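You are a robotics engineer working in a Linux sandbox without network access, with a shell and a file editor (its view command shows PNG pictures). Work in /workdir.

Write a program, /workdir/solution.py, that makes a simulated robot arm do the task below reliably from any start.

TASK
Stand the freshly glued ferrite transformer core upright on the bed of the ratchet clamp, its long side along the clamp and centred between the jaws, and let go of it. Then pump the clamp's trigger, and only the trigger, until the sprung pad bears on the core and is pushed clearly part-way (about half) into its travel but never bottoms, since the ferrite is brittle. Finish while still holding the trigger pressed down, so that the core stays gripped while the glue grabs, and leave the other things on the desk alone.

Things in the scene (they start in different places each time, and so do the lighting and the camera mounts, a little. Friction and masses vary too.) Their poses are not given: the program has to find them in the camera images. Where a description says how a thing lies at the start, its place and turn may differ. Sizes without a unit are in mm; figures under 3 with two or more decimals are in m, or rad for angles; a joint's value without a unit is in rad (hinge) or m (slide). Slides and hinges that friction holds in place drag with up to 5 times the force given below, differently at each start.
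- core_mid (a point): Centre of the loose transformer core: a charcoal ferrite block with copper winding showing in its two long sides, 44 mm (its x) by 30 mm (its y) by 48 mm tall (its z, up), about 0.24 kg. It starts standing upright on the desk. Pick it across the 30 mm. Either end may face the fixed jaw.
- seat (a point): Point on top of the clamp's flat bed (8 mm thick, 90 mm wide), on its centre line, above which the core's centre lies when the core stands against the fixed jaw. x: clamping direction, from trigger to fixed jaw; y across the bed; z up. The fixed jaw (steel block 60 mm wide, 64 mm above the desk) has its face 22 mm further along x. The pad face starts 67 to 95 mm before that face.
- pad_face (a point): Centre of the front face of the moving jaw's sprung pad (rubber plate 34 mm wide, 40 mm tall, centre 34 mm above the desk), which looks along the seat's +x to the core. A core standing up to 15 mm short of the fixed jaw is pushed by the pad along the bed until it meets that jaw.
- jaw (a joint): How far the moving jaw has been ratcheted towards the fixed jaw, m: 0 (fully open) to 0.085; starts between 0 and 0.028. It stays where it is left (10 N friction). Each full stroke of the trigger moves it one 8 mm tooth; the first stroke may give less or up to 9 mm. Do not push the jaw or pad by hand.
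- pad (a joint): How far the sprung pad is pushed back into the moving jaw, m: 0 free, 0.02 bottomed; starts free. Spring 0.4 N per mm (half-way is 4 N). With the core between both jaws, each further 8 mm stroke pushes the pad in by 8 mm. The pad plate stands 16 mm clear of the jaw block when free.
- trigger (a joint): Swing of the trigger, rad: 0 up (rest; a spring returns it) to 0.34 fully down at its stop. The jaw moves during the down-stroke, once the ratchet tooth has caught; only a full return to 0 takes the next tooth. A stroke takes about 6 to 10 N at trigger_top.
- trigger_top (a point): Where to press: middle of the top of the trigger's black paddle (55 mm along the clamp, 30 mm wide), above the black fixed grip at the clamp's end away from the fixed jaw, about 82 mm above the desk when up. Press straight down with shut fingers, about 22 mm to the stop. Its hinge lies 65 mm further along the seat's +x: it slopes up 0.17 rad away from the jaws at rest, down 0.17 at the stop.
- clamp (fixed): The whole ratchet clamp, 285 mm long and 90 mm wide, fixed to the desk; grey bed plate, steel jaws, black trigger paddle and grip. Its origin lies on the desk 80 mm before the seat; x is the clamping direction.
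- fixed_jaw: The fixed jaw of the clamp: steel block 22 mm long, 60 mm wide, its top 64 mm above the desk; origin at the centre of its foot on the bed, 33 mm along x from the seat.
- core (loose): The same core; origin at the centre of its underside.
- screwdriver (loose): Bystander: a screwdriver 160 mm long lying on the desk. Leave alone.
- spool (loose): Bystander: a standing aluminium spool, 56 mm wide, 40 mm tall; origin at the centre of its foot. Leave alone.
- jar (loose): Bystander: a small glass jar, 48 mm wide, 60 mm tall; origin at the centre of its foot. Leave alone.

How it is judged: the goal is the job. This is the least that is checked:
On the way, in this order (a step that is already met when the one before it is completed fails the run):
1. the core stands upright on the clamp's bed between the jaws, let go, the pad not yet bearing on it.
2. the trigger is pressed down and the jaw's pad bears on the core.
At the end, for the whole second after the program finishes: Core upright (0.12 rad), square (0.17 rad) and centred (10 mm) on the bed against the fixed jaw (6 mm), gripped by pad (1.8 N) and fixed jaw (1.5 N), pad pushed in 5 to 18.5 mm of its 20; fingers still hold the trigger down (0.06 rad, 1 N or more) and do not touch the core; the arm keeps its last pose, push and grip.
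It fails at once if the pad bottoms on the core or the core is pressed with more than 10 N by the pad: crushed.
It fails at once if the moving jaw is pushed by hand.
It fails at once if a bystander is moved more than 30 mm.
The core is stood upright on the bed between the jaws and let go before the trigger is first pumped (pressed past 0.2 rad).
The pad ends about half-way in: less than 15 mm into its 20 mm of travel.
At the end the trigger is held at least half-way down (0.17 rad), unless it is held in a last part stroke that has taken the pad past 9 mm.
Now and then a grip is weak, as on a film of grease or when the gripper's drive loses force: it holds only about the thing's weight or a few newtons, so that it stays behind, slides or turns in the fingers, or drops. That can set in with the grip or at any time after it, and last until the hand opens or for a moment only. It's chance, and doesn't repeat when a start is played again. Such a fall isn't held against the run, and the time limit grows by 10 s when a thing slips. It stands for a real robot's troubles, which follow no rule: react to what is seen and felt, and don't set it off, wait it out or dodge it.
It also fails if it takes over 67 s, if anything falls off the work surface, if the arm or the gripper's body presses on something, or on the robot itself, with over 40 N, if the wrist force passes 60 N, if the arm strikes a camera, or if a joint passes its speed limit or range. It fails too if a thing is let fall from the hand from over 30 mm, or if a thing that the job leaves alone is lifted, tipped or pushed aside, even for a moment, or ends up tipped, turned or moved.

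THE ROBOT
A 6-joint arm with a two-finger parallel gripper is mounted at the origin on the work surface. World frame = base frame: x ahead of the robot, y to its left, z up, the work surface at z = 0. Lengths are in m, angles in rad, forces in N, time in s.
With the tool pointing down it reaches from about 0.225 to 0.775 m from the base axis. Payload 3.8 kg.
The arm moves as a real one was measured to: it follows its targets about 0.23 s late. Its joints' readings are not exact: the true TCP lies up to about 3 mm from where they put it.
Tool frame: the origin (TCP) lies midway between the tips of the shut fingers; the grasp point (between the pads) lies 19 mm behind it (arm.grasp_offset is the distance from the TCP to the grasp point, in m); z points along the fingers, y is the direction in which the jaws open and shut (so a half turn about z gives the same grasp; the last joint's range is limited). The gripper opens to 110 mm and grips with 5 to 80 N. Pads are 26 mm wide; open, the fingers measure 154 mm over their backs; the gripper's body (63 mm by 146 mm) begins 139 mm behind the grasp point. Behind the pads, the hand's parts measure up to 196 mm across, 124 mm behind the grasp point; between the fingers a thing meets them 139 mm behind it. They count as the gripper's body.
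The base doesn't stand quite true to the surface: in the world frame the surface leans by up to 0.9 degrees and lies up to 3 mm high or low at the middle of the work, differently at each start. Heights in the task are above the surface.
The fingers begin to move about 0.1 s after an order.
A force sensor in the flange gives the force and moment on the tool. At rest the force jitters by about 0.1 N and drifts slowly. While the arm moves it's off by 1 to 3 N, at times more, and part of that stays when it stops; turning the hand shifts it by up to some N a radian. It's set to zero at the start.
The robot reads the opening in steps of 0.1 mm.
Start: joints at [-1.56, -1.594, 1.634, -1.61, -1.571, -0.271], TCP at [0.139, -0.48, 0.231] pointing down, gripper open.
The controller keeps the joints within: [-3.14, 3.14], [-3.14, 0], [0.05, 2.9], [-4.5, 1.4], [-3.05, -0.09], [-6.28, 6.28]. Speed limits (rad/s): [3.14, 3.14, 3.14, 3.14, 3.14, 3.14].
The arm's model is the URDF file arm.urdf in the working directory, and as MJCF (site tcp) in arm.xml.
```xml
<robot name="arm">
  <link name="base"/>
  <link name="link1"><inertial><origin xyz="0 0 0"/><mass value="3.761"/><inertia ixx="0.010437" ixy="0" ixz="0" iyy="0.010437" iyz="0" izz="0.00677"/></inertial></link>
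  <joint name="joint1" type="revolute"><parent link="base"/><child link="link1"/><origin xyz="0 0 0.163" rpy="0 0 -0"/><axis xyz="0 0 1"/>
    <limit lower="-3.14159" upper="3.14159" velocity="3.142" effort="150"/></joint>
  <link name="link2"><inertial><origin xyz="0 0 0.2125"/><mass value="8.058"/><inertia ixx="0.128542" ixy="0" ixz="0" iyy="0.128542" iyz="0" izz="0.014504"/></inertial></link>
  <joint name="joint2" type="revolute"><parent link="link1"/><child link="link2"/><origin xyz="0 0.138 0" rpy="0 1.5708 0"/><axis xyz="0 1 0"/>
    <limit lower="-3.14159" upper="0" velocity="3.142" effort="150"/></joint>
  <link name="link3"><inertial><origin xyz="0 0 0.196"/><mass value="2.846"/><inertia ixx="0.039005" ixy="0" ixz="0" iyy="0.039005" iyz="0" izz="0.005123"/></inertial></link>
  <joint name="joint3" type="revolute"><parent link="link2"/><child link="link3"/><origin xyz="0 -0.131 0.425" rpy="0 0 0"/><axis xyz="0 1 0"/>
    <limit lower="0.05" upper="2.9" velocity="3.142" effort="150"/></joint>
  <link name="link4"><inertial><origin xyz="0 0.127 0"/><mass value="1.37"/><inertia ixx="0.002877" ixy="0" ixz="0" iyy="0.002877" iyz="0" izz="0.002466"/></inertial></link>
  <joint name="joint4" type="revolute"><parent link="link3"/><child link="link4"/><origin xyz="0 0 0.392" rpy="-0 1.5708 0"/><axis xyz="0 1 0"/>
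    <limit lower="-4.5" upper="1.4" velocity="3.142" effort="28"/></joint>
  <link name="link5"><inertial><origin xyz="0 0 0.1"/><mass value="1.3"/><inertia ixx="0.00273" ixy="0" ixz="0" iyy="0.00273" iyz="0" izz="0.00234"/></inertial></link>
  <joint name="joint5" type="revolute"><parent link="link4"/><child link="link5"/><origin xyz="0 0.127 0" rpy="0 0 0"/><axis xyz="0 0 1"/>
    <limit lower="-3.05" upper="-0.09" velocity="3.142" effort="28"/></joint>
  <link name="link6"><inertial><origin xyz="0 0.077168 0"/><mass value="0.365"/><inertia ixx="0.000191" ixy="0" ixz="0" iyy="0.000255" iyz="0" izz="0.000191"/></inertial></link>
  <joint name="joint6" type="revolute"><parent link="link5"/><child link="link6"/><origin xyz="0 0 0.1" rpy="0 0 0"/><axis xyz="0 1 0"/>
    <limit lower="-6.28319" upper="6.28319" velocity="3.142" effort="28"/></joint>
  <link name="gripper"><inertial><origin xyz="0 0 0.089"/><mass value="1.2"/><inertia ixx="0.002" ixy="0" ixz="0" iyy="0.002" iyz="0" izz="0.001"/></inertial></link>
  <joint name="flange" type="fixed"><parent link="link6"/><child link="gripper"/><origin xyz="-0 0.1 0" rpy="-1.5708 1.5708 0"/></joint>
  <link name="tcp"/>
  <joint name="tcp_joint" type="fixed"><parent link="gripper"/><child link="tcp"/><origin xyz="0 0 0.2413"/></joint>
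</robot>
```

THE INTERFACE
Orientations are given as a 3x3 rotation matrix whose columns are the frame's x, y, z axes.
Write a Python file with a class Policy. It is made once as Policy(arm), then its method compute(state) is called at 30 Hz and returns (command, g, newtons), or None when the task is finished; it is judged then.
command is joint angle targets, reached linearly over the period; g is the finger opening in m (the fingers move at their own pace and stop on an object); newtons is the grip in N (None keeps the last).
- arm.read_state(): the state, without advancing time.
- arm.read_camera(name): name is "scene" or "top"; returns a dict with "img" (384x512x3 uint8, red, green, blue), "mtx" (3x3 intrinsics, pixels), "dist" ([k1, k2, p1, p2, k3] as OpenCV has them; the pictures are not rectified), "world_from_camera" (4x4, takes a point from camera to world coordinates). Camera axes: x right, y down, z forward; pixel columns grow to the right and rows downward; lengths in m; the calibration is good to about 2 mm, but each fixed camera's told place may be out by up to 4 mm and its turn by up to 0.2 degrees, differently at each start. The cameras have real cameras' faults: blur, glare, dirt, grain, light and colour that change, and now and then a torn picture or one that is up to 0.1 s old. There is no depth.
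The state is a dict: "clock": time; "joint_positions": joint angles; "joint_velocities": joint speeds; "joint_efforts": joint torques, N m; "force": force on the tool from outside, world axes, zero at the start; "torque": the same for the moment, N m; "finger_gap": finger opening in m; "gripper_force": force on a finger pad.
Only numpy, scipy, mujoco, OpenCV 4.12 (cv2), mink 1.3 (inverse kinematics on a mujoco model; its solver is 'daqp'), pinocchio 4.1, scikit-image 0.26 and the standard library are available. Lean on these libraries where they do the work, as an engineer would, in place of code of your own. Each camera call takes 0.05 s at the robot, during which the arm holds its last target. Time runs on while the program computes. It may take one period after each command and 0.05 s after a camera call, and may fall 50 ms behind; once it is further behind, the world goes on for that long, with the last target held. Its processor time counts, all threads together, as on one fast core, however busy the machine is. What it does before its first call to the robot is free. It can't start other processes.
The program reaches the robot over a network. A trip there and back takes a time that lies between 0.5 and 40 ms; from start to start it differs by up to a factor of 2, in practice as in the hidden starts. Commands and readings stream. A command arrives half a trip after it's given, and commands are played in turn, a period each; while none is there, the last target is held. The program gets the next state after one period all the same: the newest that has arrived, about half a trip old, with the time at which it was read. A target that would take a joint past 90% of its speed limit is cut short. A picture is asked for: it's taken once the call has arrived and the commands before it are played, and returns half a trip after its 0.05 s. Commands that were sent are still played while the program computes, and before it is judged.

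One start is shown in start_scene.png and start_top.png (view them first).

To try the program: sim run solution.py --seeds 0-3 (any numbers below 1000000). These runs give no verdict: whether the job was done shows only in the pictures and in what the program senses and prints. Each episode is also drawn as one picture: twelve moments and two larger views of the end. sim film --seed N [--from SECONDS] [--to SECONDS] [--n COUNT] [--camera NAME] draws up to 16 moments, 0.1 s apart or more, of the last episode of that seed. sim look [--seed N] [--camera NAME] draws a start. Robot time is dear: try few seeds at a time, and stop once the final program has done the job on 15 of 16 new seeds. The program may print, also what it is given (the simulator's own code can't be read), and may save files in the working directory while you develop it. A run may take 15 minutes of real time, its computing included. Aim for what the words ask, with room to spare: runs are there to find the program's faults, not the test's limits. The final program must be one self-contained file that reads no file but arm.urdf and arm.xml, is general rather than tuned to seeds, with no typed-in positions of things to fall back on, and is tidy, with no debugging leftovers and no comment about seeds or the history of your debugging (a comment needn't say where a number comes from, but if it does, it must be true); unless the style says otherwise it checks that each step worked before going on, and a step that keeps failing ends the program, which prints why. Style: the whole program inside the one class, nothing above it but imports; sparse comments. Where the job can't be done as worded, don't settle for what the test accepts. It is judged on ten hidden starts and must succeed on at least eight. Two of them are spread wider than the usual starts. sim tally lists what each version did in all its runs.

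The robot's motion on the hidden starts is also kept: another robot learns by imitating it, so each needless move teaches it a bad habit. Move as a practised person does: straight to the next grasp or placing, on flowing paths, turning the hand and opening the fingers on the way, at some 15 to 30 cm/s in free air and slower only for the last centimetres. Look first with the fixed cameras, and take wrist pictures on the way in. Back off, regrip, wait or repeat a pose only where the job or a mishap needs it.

```bash
cd /workdir; ls -la; cat arm.xml; sim --help; nproc
```

View /workdir/start_scene.png

View /workdir/start_top.png

```text
total 416
drwxr-xr-x  3 agent agent   4096 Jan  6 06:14 .
drwxr-xr-x 23 root  root    4096 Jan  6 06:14 ..
-rw-r--r--  1 agent agent   2853 Jan  1  1970 arm.urdf
-rw-r--r--  1 agent agent   1907 Jan  1  1970 arm.xml
drwxr-xr-x  2 agent agent   4096 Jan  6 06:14 pics
-rw-r--r--  1 agent agent 190161 Jan  1  1970 start_scene.png
-rw-r--r--  1 agent agent 212738 Jan  1  1970 start_top.png
<mujoco model="arm">
  <compiler angle="radian" eulerseq="XYZ"/>
  <worldbody>
    <body name="link1" pos="0 0 0.163" euler="0 0 -0">
      <joint name="joint1" axis="0 0 1" range="-3.14159 3.14159" armature="2.93"/>
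      <inertial pos="0 0 0" mass="3.761" fullinertia="0.010437 0.010437 0.00677 0 0 0"/>
      <body name="link2" pos="0 0.138 0" euler="0 1.5708 0">
        <joint name="joint2" axis="0 1 0" range="-3.14159 0" armature="2.94"/>
        <inertial pos="0 0 0.2125" mass="8.058" fullinertia="0.128542 0.128542 0.014504 0 0 0"/>
        <body name="link3" pos="0 -0.131 0.425" euler="0 0 0">
          <joint name="joint3" axis="0 1 0" range="0.05 2.9" armature="2.6"/>
          <inertial pos="0 0 0.196" mass="2.846" fullinertia="0.039005 0.039005 0.005123 0 0 0"/>
          <body name="link4" pos="0 0 0.392" euler="-0 1.5708 0">
            <joint name="joint4" axis="0 1 0" range="-4.5 1.4" armature="0.307"/>
            <inertial pos="0 0.127 0" mass="1.37" fullinertia="0.002877 0.002877 0.002466 0 0 0"/>
            <body name="link5" pos="0 0.127 0" euler="0 0 0">
              <joint name="joint5" axis="0 0 1" range="-3.05 -0.09" armature="0.302"/>
              <inertial pos="0 0 0.1" mass="1.3" fullinertia="0.00273 0.00273 0.00234 0 0 0"/>
              <body name="link6" pos="0 0 0.1" euler="0 0 0">
                <joint name="joint6" axis="0 1 0" range="-6.28319 6.28319" armature="0.292"/>
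                <inertial pos="0 0.077168 0" mass="0.365" fullinertia="0.000191 0.000255 0.000191 0 0 0"/>
                <body name="gripper" pos="-0 0.1 0" euler="-1.5708 1.5708 0">
                  <inertial pos="0 0 0.089" mass="1.2" diaginertia="0.002 0.002 0.001"/>
                  <site name="tcp" pos="0 0 0.2413"/>
                </body>
              </body>
            </body>
          </body>
        </body>
      </body>
    </body>
  </worldbody>
</mujoco>usage: sim [-h] {run,look,film,tally} ...

positional arguments:
  {run,look,film,tally}

options:
  -h, --help            show this help message and exit
4
```

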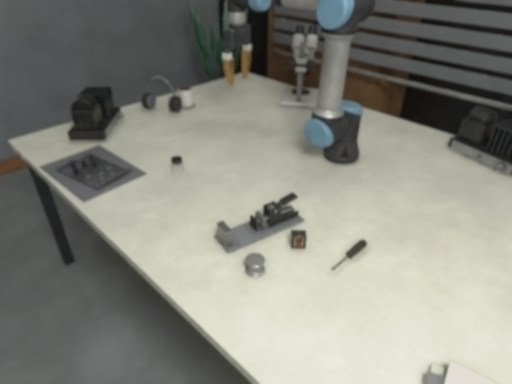

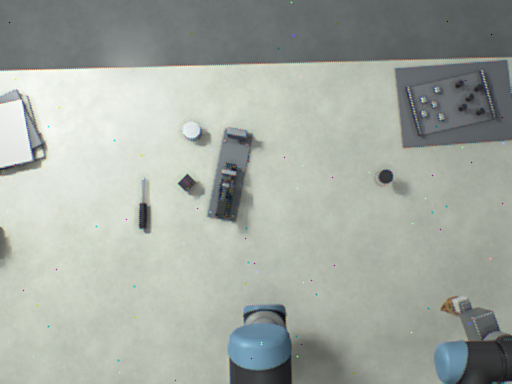

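```bash
cd /workdir; for c in run look film tally; do sim $c --help; done; ls pics; python3 -c "
import cv2
for n,(x,y) in dict(scene=(200,170),top=(140,105)).items():
    im=cv2.imread(f'start_{n}.png'); cv2.imwrite(f'/tmp/z_{n}.png',cv2.resize(im[y:y+130,x:x+140],None,fx=7,fy=7,interpolation=cv2.INTER_CUBIC))
"; python3 -c "import matplotlib"
```

View /tmp/z_scene.png

View /tmp/z_top.png

```text
usage: sim run [-h] [--seeds SEEDS] [--film] program

positional arguments:
  program

options:
  -h, --help     show this help message and exit
  --seeds SEEDS
  --film
usage: sim look [-h] [--seed SEED] [--camera CAMERA]

options:
  -h, --help       show this help message and exit
  --seed SEED
  --camera CAMERA
usage: sim film [-h] [--seed SEED] [--from START] [--to STOP] [--n N]
                [--camera CAMERA]

options:
  -h, --help       show this help message and exit
  --seed SEED
  --from START
  --to STOP
  --n N
  --camera CAMERA
usage: sim tally [-h] [program]

positional arguments:
  program

options:
  -h, --help  show this help message and exit
Traceback (most recent call last):
  File "<string>", line 1, in <module>
    import matplotlib
ModuleNotFoundError: No module named 'matplotlib'
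```

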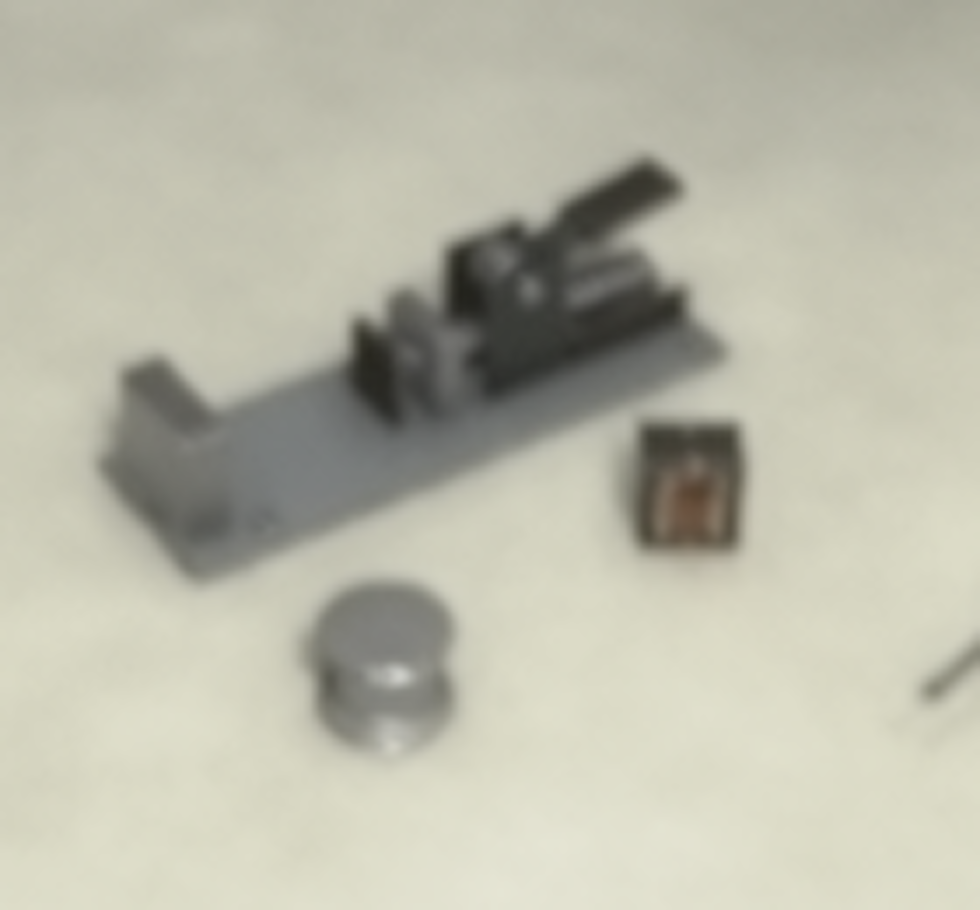

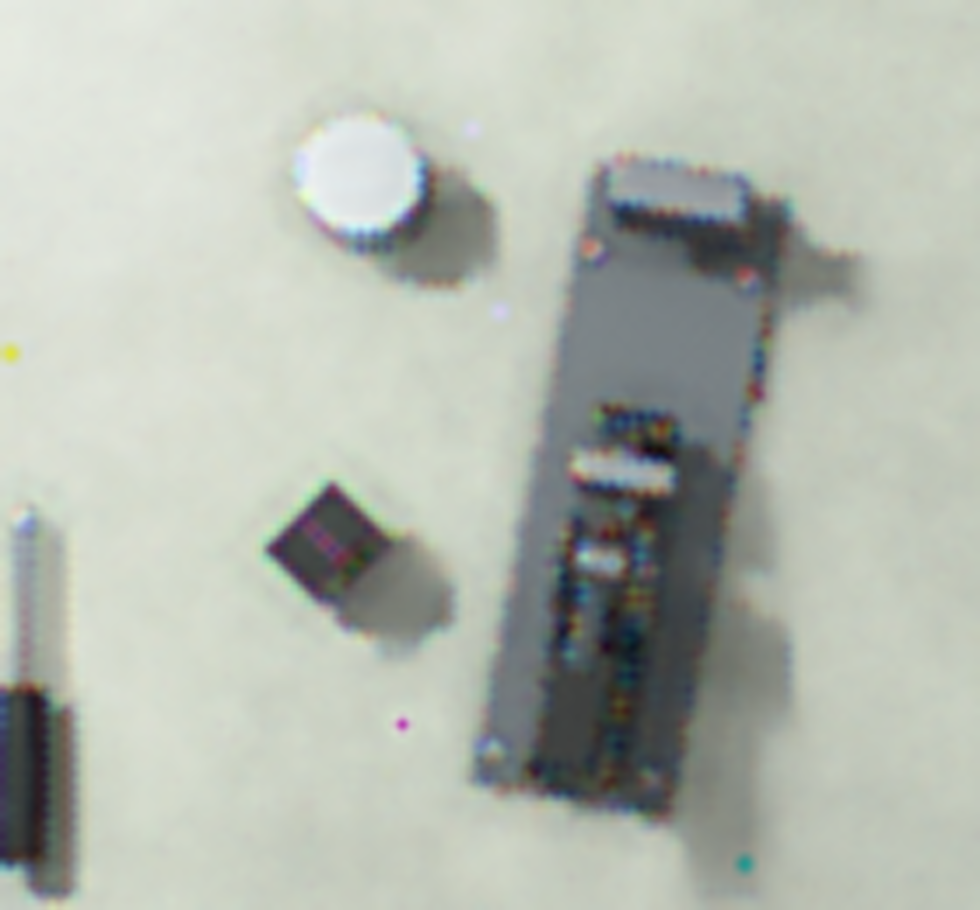

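```bash
cd /workdir; mkdir -p data; cat > cap.py <<'E'
import numpy as np, pickle, time, os
class Policy:
    def __init__(s, arm):
        s.arm=arm
    def compute(s, st):
        d={'state':st,'scene':[],'top':[]}
        for i in range(4):
            for n in ('top','scene'):
                d[n].append(s.arm.read_camera(n))
        tag=str(time.time_ns())
        pickle.dump(d,open(f'data/cap_{tag}.pkl','wb'))
        print(tag, st['clock'], s.arm.read_state()['clock'], [a for a in dir(s.arm) if a[0]!='_'], s.arm.grasp_offset)
        for n in ('top','scene'):
            c=d[n][0]; print(c.keys(), c['mtx'].round(1).tolist(), np.round(c['dist'],3), c['world_from_camera'].round(3).tolist())
        return None
E
time sim run cap.py --seeds 0-11; ls data pics; sim look --seed 0
```

```text
seed 0: ran (1.76 s)
  peaks (forces smoothed over 0.04 s; joint_speed as a share of its limit): {'wrist_N': 0.03, 'joint_speed': 0.0}
  printed:
    1799216122371739269 0.0 0.4583 ['Unreachable', 'grasp_offset', 'read_camera', 'read_state'] 0.0189
    dict_keys(['img', 'mtx', 'dist', 'world_from_camera']) [[489.3, 0.0, 254.7], [0.0, 488.9, 195.5], [0.0, 0.0, 1.0]] [0. 0. 0. 0. 0.] [[0.012, -0.993, 0.113, 0.351], [-1.0, -0.011, 0.009, -0.011], [-0.008, -0.114, -0.993, 1.537], [0.0, 0.0, 0.0, 1.0]]
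    dict_keys(['img', 'mtx', 'dist', 'world_from_camera']) [[386.8, 0.0, 253.4], [0.0, 386.8, 187.9], [0.0, 0.0, 1.0]] [-0.002  0.     0.     0.     0.   ] [[-0.694, 0.403, -0.597, 1.27], [0.72, 0.403, -0.566, 0.719], [0.013, -0.822, -0.569, 0.794], [0.0, 0.0, 0.0, 1.0]]
seed 1: ran (1.75 s)
  peaks (forces smoothed over 0.04 s; joint_speed as a share of its limit): {'wrist_N': 0.05, 'joint_speed': 0.0}
  printed:
    1799216122366931504 0.0 0.45 ['Unreachable', 'grasp_offset', 'read_camera', 'read_state'] 0.0189
    dict_keys(['img', 'mtx', 'dist', 'world_from_camera']) [[489.3, 0.0, 254.7], [0.0, 488.9, 195.5], [0.0, 0.0, 1.0]] [0. 0. 0. 0. 0.] [[0.014, -0.994, 0.105, 0.371], [-1.0, -0.017, -0.02, 0.023], [0.022, -0.104, -0.994, 1.52], [0.0, 0.0, 0.0, 1.0]]
    dict_keys(['img', 'mtx', 'dist', 'world_from_camera']) [[386.8, 0.0, 253.4], [0.0, 386.8, 187.9], [0.0, 0.0, 1.0]] [-0.002  0.     0.     0.     0.   ] [[-0.712, 0.404, -0.574, 1.263], [0.702, 0.398, -0.59, 0.746], [-0.01, -0.823, -0.567, 0.778], [0.0, 0.0, 0.0, 1.0]]
seed 2: ran (1.77 s)
  peaks (forces smoothed over 0.04 s; joint_speed as a share of its limit): {'wrist_N': 0.03, 'joint_speed': 0.0}
  printed:
    1799216122153404717 0.0 0.475 ['Unreachable', 'grasp_offset', 'read_camera', 'read_state'] 0.0189
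    dict_keys(['img', 'mtx', 'dist', 'world_from_camera']) [[489.3, 0.0, 254.7], [0.0, 488.9, 195.5], [0.0, 0.0, 1.0]] [0. 0. 0. 0. 0.] [[0.003, -0.994, 0.114, 0.344], [-0.999, 0.001, 0.034, -0.021], [-0.034, -0.114, -0.993, 1.516], [0.0, 0.0, 0.0, 1.0]]
    dict_keys(['img', 'mtx', 'dist', 'world_from_camera']) [[386.8, 0.0, 253.4], [0.0, 386.8, 187.9], [0.0, 0.0, 1.0]] [-0.002  0.     0.     0.     0.   ] [[-0.721, 0.38, -0.579, 1.241], [0.693, 0.421, -0.586, 0.742], [0.021, -0.824, -0.567, 0.791], [0.0, 0.0, 0.0, 1.0]]
seed 3: ran (1.75 s)
  peaks (forces smoothed over 0.04 s; joint_speed as a share of its limit): {'wrist_N': 0.02, 'joint_speed': 0.0}
  printed:
    1799216121675293436 0.0 0.45 ['Unreachable', 'grasp_offset', 'read_camera', 'read_state'] 0.0189
    dict_keys(['img', 'mtx', 'dist', 'world_from_camera']) [[489.3, 0.0, 254.7], [0.0, 488.9, 195.5], [0.0, 0.0, 1.0]] [0. 0. 0. 0. 0.] [[0.015, -0.995, 0.097, 0.355], [-1.0, -0.014, 0.009, -0.016], [-0.008, -0.097, -0.995, 1.545], [0.0, 0.0, 0.0, 1.0]]
    dict_keys(['img', 'mtx', 'dist', 'world_from_camera']) [[386.8, 0.0, 253.4], [0.0, 386.8, 187.9], [0.0, 0.0, 1.0]] [-0.002  0.     0.     0.     0.   ] [[-0.718, 0.394, -0.574, 1.248], [0.696, 0.393, -0.6, 0.746], [-0.011, -0.831, -0.557, 0.794], [0.0, 0.0, 0.0, 1.0]]
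seed 4: ran (1.75 s)
  peaks (forces smoothed over 0.04 s; joint_speed as a share of its limit): {'wrist_N': 0.03, 'joint_speed': 0.0}
  printed:
    1799216131055069752 0.0 0.45 ['Unreachable', 'grasp_offset', 'read_camera', 'read_state'] 0.0189
    dict_keys(['img', 'mtx', 'dist', 'world_from_camera']) [[489.3, 0.0, 254.7], [0.0, 488.9, 195.5], [0.0, 0.0, 1.0]] [0. 0. 0. 0. 0.] [[-0.026, -0.994, 0.105, 0.382], [-1.0, 0.026, -0.002, -0.003], [-0.0, -0.105, -0.995, 1.547], [0.0, 0.0, 0.0, 1.0]]
    dict_keys(['img', 'mtx', 'dist', 'world_from_camera']) [[386.8, 0.0, 253.4], [0.0, 386.8, 187.9], [0.0, 0.0, 1.0]] [-0.002  0.     0.     0.     0.   ] [[-0.695, 0.362, -0.621, 1.29], [0.718, 0.378, -0.584, 0.743], [0.023, -0.852, -0.523, 0.77], [0.0, 0.0, 0.0, 1.0]]
seed 5: ran (1.76 s)
  peaks (forces smoothed over 0.04 s; joint_speed as a share of its limit): {'wrist_N': 0.02, 'joint_speed': 0.0}
  printed:
    1799216131424689548 0.0 0.4583 ['Unreachable', 'grasp_offset', 'read_camera', 'read_state'] 0.0189
    dict_keys(['img', 'mtx', 'dist', 'world_from_camera']) [[489.3, 0.0, 254.7], [0.0, 488.9, 195.5], [0.0, 0.0, 1.0]] [0. 0. 0. 0. 0.] [[-0.006, -0.994, 0.106, 0.356], [-1.0, 0.006, 0.008, -0.018], [-0.008, -0.106, -0.994, 1.548], [0.0, 0.0, 0.0, 1.0]]
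    dict_keys(['img', 'mtx', 'dist', 'world_from_camera']) [[386.8, 0.0, 253.4], [0.0, 386.8, 187.9], [0.0, 0.0, 1.0]] [-0.002  0.     0.     0.     0.   ] [[-0.71, 0.383, -0.591, 1.282], [0.704, 0.397, -0.589, 0.735], [0.009, -0.834, -0.551, 0.791], [0.0, 0.0, 0.0, 1.0]]
seed 6: ran (1.77 s)
  peaks (forces smoothed over 0.04 s; joint_speed as a share of its limit): {'wrist_N': 0.03, 'joint_speed': 0.0}
  printed:
    1799216131160734245 0.0 0.4667 ['Unreachable', 'grasp_offset', 'read_camera', 'read_state'] 0.0189
    dict_keys(['img', 'mtx', 'dist', 'world_from_camera']) [[489.3, 0.0, 254.7], [0.0, 488.9, 195.5], [0.0, 0.0, 1.0]] [0. 0. 0. 0. 0.] [[0.018, -0.993, 0.118, 0.364], [-1.0, -0.019, -0.006, 0.002], [0.008, -0.117, -0.993, 1.519], [0.0, 0.0, 0.0, 1.0]]
    dict_keys(['img', 'mtx', 'dist', 'world_from_camera']) [[386.8, 0.0, 253.4], [0.0, 386.8, 187.9], [0.0, 0.0, 1.0]] [-0.002  0.     0.     0.     0.   ] [[-0.705, 0.38, -0.598, 1.28], [0.709, 0.404, -0.578, 0.75], [0.022, -0.832, -0.555, 0.787], [0.0, 0.0, 0.0, 1.0]]
seed 7: ran (1.76 s)
  peaks (forces smoothed over 0.04 s; joint_speed as a share of its limit): {'wrist_N': 0.03, 'joint_speed': 0.0}
  printed:
    1799216131206123845 0.0 0.4583 ['Unreachable', 'grasp_offset', 'read_camera', 'read_state'] 0.0189
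    dict_keys(['img', 'mtx', 'dist', 'world_from_camera']) [[489.3, 0.0, 254.7], [0.0, 488.9, 195.5], [0.0, 0.0, 1.0]] [0. 0. 0. 0. 0.] [[0.029, -0.991, 0.133, 0.327], [-0.999, -0.026, 0.025, -0.016], [-0.021, -0.134, -0.991, 1.526], [0.0, 0.0, 0.0, 1.0]]
    dict_keys(['img', 'mtx', 'dist', 'world_from_camera']) [[386.8, 0.0, 253.4], [0.0, 386.8, 187.9], [0.0, 0.0, 1.0]] [-0.002  0.     0.     0.     0.   ] [[-0.701, 0.416, -0.578, 1.24], [0.712, 0.39, -0.584, 0.721], [-0.018, -0.821, -0.57, 0.777], [0.0, 0.0, 0.0, 1.0]]
seed 8: ran (1.76 s)
  peaks (forces smoothed over 0.04 s; joint_speed as a share of its limit): {'wrist_N': 0.03, 'joint_speed': 0.0}
  printed:
    1799216140070110118 0.0 0.4583 ['Unreachable', 'grasp_offset', 'read_camera', 'read_state'] 0.0189
    dict_keys(['img', 'mtx', 'dist', 'world_from_camera']) [[489.3, 0.0, 254.7], [0.0, 488.9, 195.5], [0.0, 0.0, 1.0]] [0. 0. 0. 0. 0.] [[0.022, -0.994, 0.107, 0.359], [-1.0, -0.023, -0.008, 0.019], [0.011, -0.107, -0.994, 1.551], [0.0, 0.0, 0.0, 1.0]]
    dict_keys(['img', 'mtx', 'dist', 'world_from_camera']) [[386.8, 0.0, 253.4], [0.0, 386.8, 187.9], [0.0, 0.0, 1.0]] [-0.002  0.     0.     0.     0.   ] [[-0.711, 0.38, -0.592, 1.273], [0.703, 0.389, -0.595, 0.764], [0.005, -0.839, -0.544, 0.776], [0.0, 0.0, 0.0, 1.0]]
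seed 9: ran (1.75 s)
  peaks (forces smoothed over 0.04 s; joint_speed as a share of its limit): {'wrist_N': 0.03, 'joint_speed': 0.0}
  printed:
    1799216140446013849 0.0 0.45 ['Unreachable', 'grasp_offset', 'read_camera', 'read_state'] 0.0189
    dict_keys(['img', 'mtx', 'dist', 'world_from_camera']) [[489.3, 0.0, 254.7], [0.0, 488.9, 195.5], [0.0, 0.0, 1.0]] [0. 0. 0. 0. 0.] [[0.018, -0.994, 0.105, 0.38], [-1.0, -0.017, 0.008, 0.004], [-0.007, -0.105, -0.994, 1.534], [0.0, 0.0, 0.0, 1.0]]
    dict_keys(['img', 'mtx', 'dist', 'world_from_camera']) [[386.8, 0.0, 253.4], [0.0, 386.8, 187.9], [0.0, 0.0, 1.0]] [-0.002  0.     0.     0.     0.   ] [[-0.705, 0.384, -0.596, 1.251], [0.709, 0.401, -0.581, 0.749], [0.016, -0.832, -0.555, 0.778], [0.0, 0.0, 0.0, 1.0]]
seed 10: ran (1.78 s)
  peaks (forces smoothed over 0.04 s; joint_speed as a share of its limit): {'wrist_N': 0.02, 'joint_speed': 0.0}
  printed:
    1799216140678861693 0.0 0.4833 ['Unreachable', 'grasp_offset', 'read_camera', 'read_state'] 0.0189
    dict_keys(['img', 'mtx', 'dist', 'world_from_camera']) [[489.3, 0.0, 254.7], [0.0, 488.9, 195.5], [0.0, 0.0, 1.0]] [0. 0. 0. 0. 0.] [[-0.029, -0.994, 0.107, 0.363], [-0.999, 0.032, 0.029, -0.013], [-0.032, -0.106, -0.994, 1.541], [0.0, 0.0, 0.0, 1.0]]
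    dict_keys(['img', 'mtx', 'dist', 'world_from_camera']) [[386.8, 0.0, 253.4], [0.0, 386.8, 187.9], [0.0, 0.0, 1.0]] [-0.002  0.     0.     0.     0.   ] [[-0.719, 0.357, -0.597, 1.289], [0.695, 0.412, -0.59, 0.733], [0.036, -0.838, -0.544, 0.762], [0.0, 0.0, 0.0, 1.0]]
seed 11: ran (1.77 s)
  peaks (forces smoothed over 0.04 s; joint_speed as a share of its limit): {'wrist_N': 0.03, 'joint_speed': 0.0}
  printed:
    1799216140929578034 0.0 0.4667 ['Unreachable', 'grasp_offset', 'read_camera', 'read_state'] 0.0189
    dict_keys(['img', 'mtx', 'dist', 'world_from_camera']) [[489.3, 0.0, 254.7], [0.0, 488.9, 195.5], [0.0, 0.0, 1.0]] [0. 0. 0. 0. 0.] [[-0.003, -0.995, 0.095, 0.355], [-1.0, 0.004, 0.008, 0.011], [-0.008, -0.095, -0.995, 1.548], [0.0, 0.0, 0.0, 1.0]]
    dict_keys(['img', 'mtx', 'dist', 'world_from_camera']) [[386.8, 0.0, 253.4], [0.0, 386.8, 187.9], [0.0, 0.0, 1.0]] [-0.002  0.     0.     0.     0.   ] [[-0.705, 0.418, -0.574, 1.248], [0.709, 0.4, -0.58, 0.744], [-0.013, -0.816, -0.578, 0.793], [0.0, 0.0, 0.0, 1.0]]
12 run
data:
cap_1799216121675293436.pkl
cap_1799216122153404717.pkl
cap_1799216122366931504.pkl
cap_1799216122371739269.pkl
cap_1799216131055069752.pkl
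cap_1799216131160734245.pkl
cap_1799216131206123845.pkl
cap_1799216131424689548.pkl
cap_1799216140070110118.pkl
cap_1799216140446013849.pkl
cap_1799216140678861693.pkl
cap_1799216140929578034.pkl

pics:
picture: /workdir/pics/look_1.png

real	0m29.857s
user	0m0.067s
sys	0m0.017s
```

```bash
cd /workdir/data; i=0; for t in 122371739269 122366931504 122153404717 121675293436 131055069752 131424689548 131160734245 131206123845 140070110118 140446013849 140678861693 140929578034; do mv cap_1799216$t.pkl s$i.pkl; i=$((i+1)); done; cd ..; python3 -c "
import cv2,pickle,numpy as np
for n in ('top','scene'):
    ims=[pickle.load(open(f'data/s{i}.pkl','rb'))[n][0]['img'][...,::-1] for i in range(12)]
    cv2.imwrite(f'/tmp/m_{n}.png',np.vstack([np.hstack(ims[i:i+4]) for i in (0,4,8)]))
"
```

View /tmp/m_top.png

View /tmp/m_scene.png

View /workdir/pics/look_1.png

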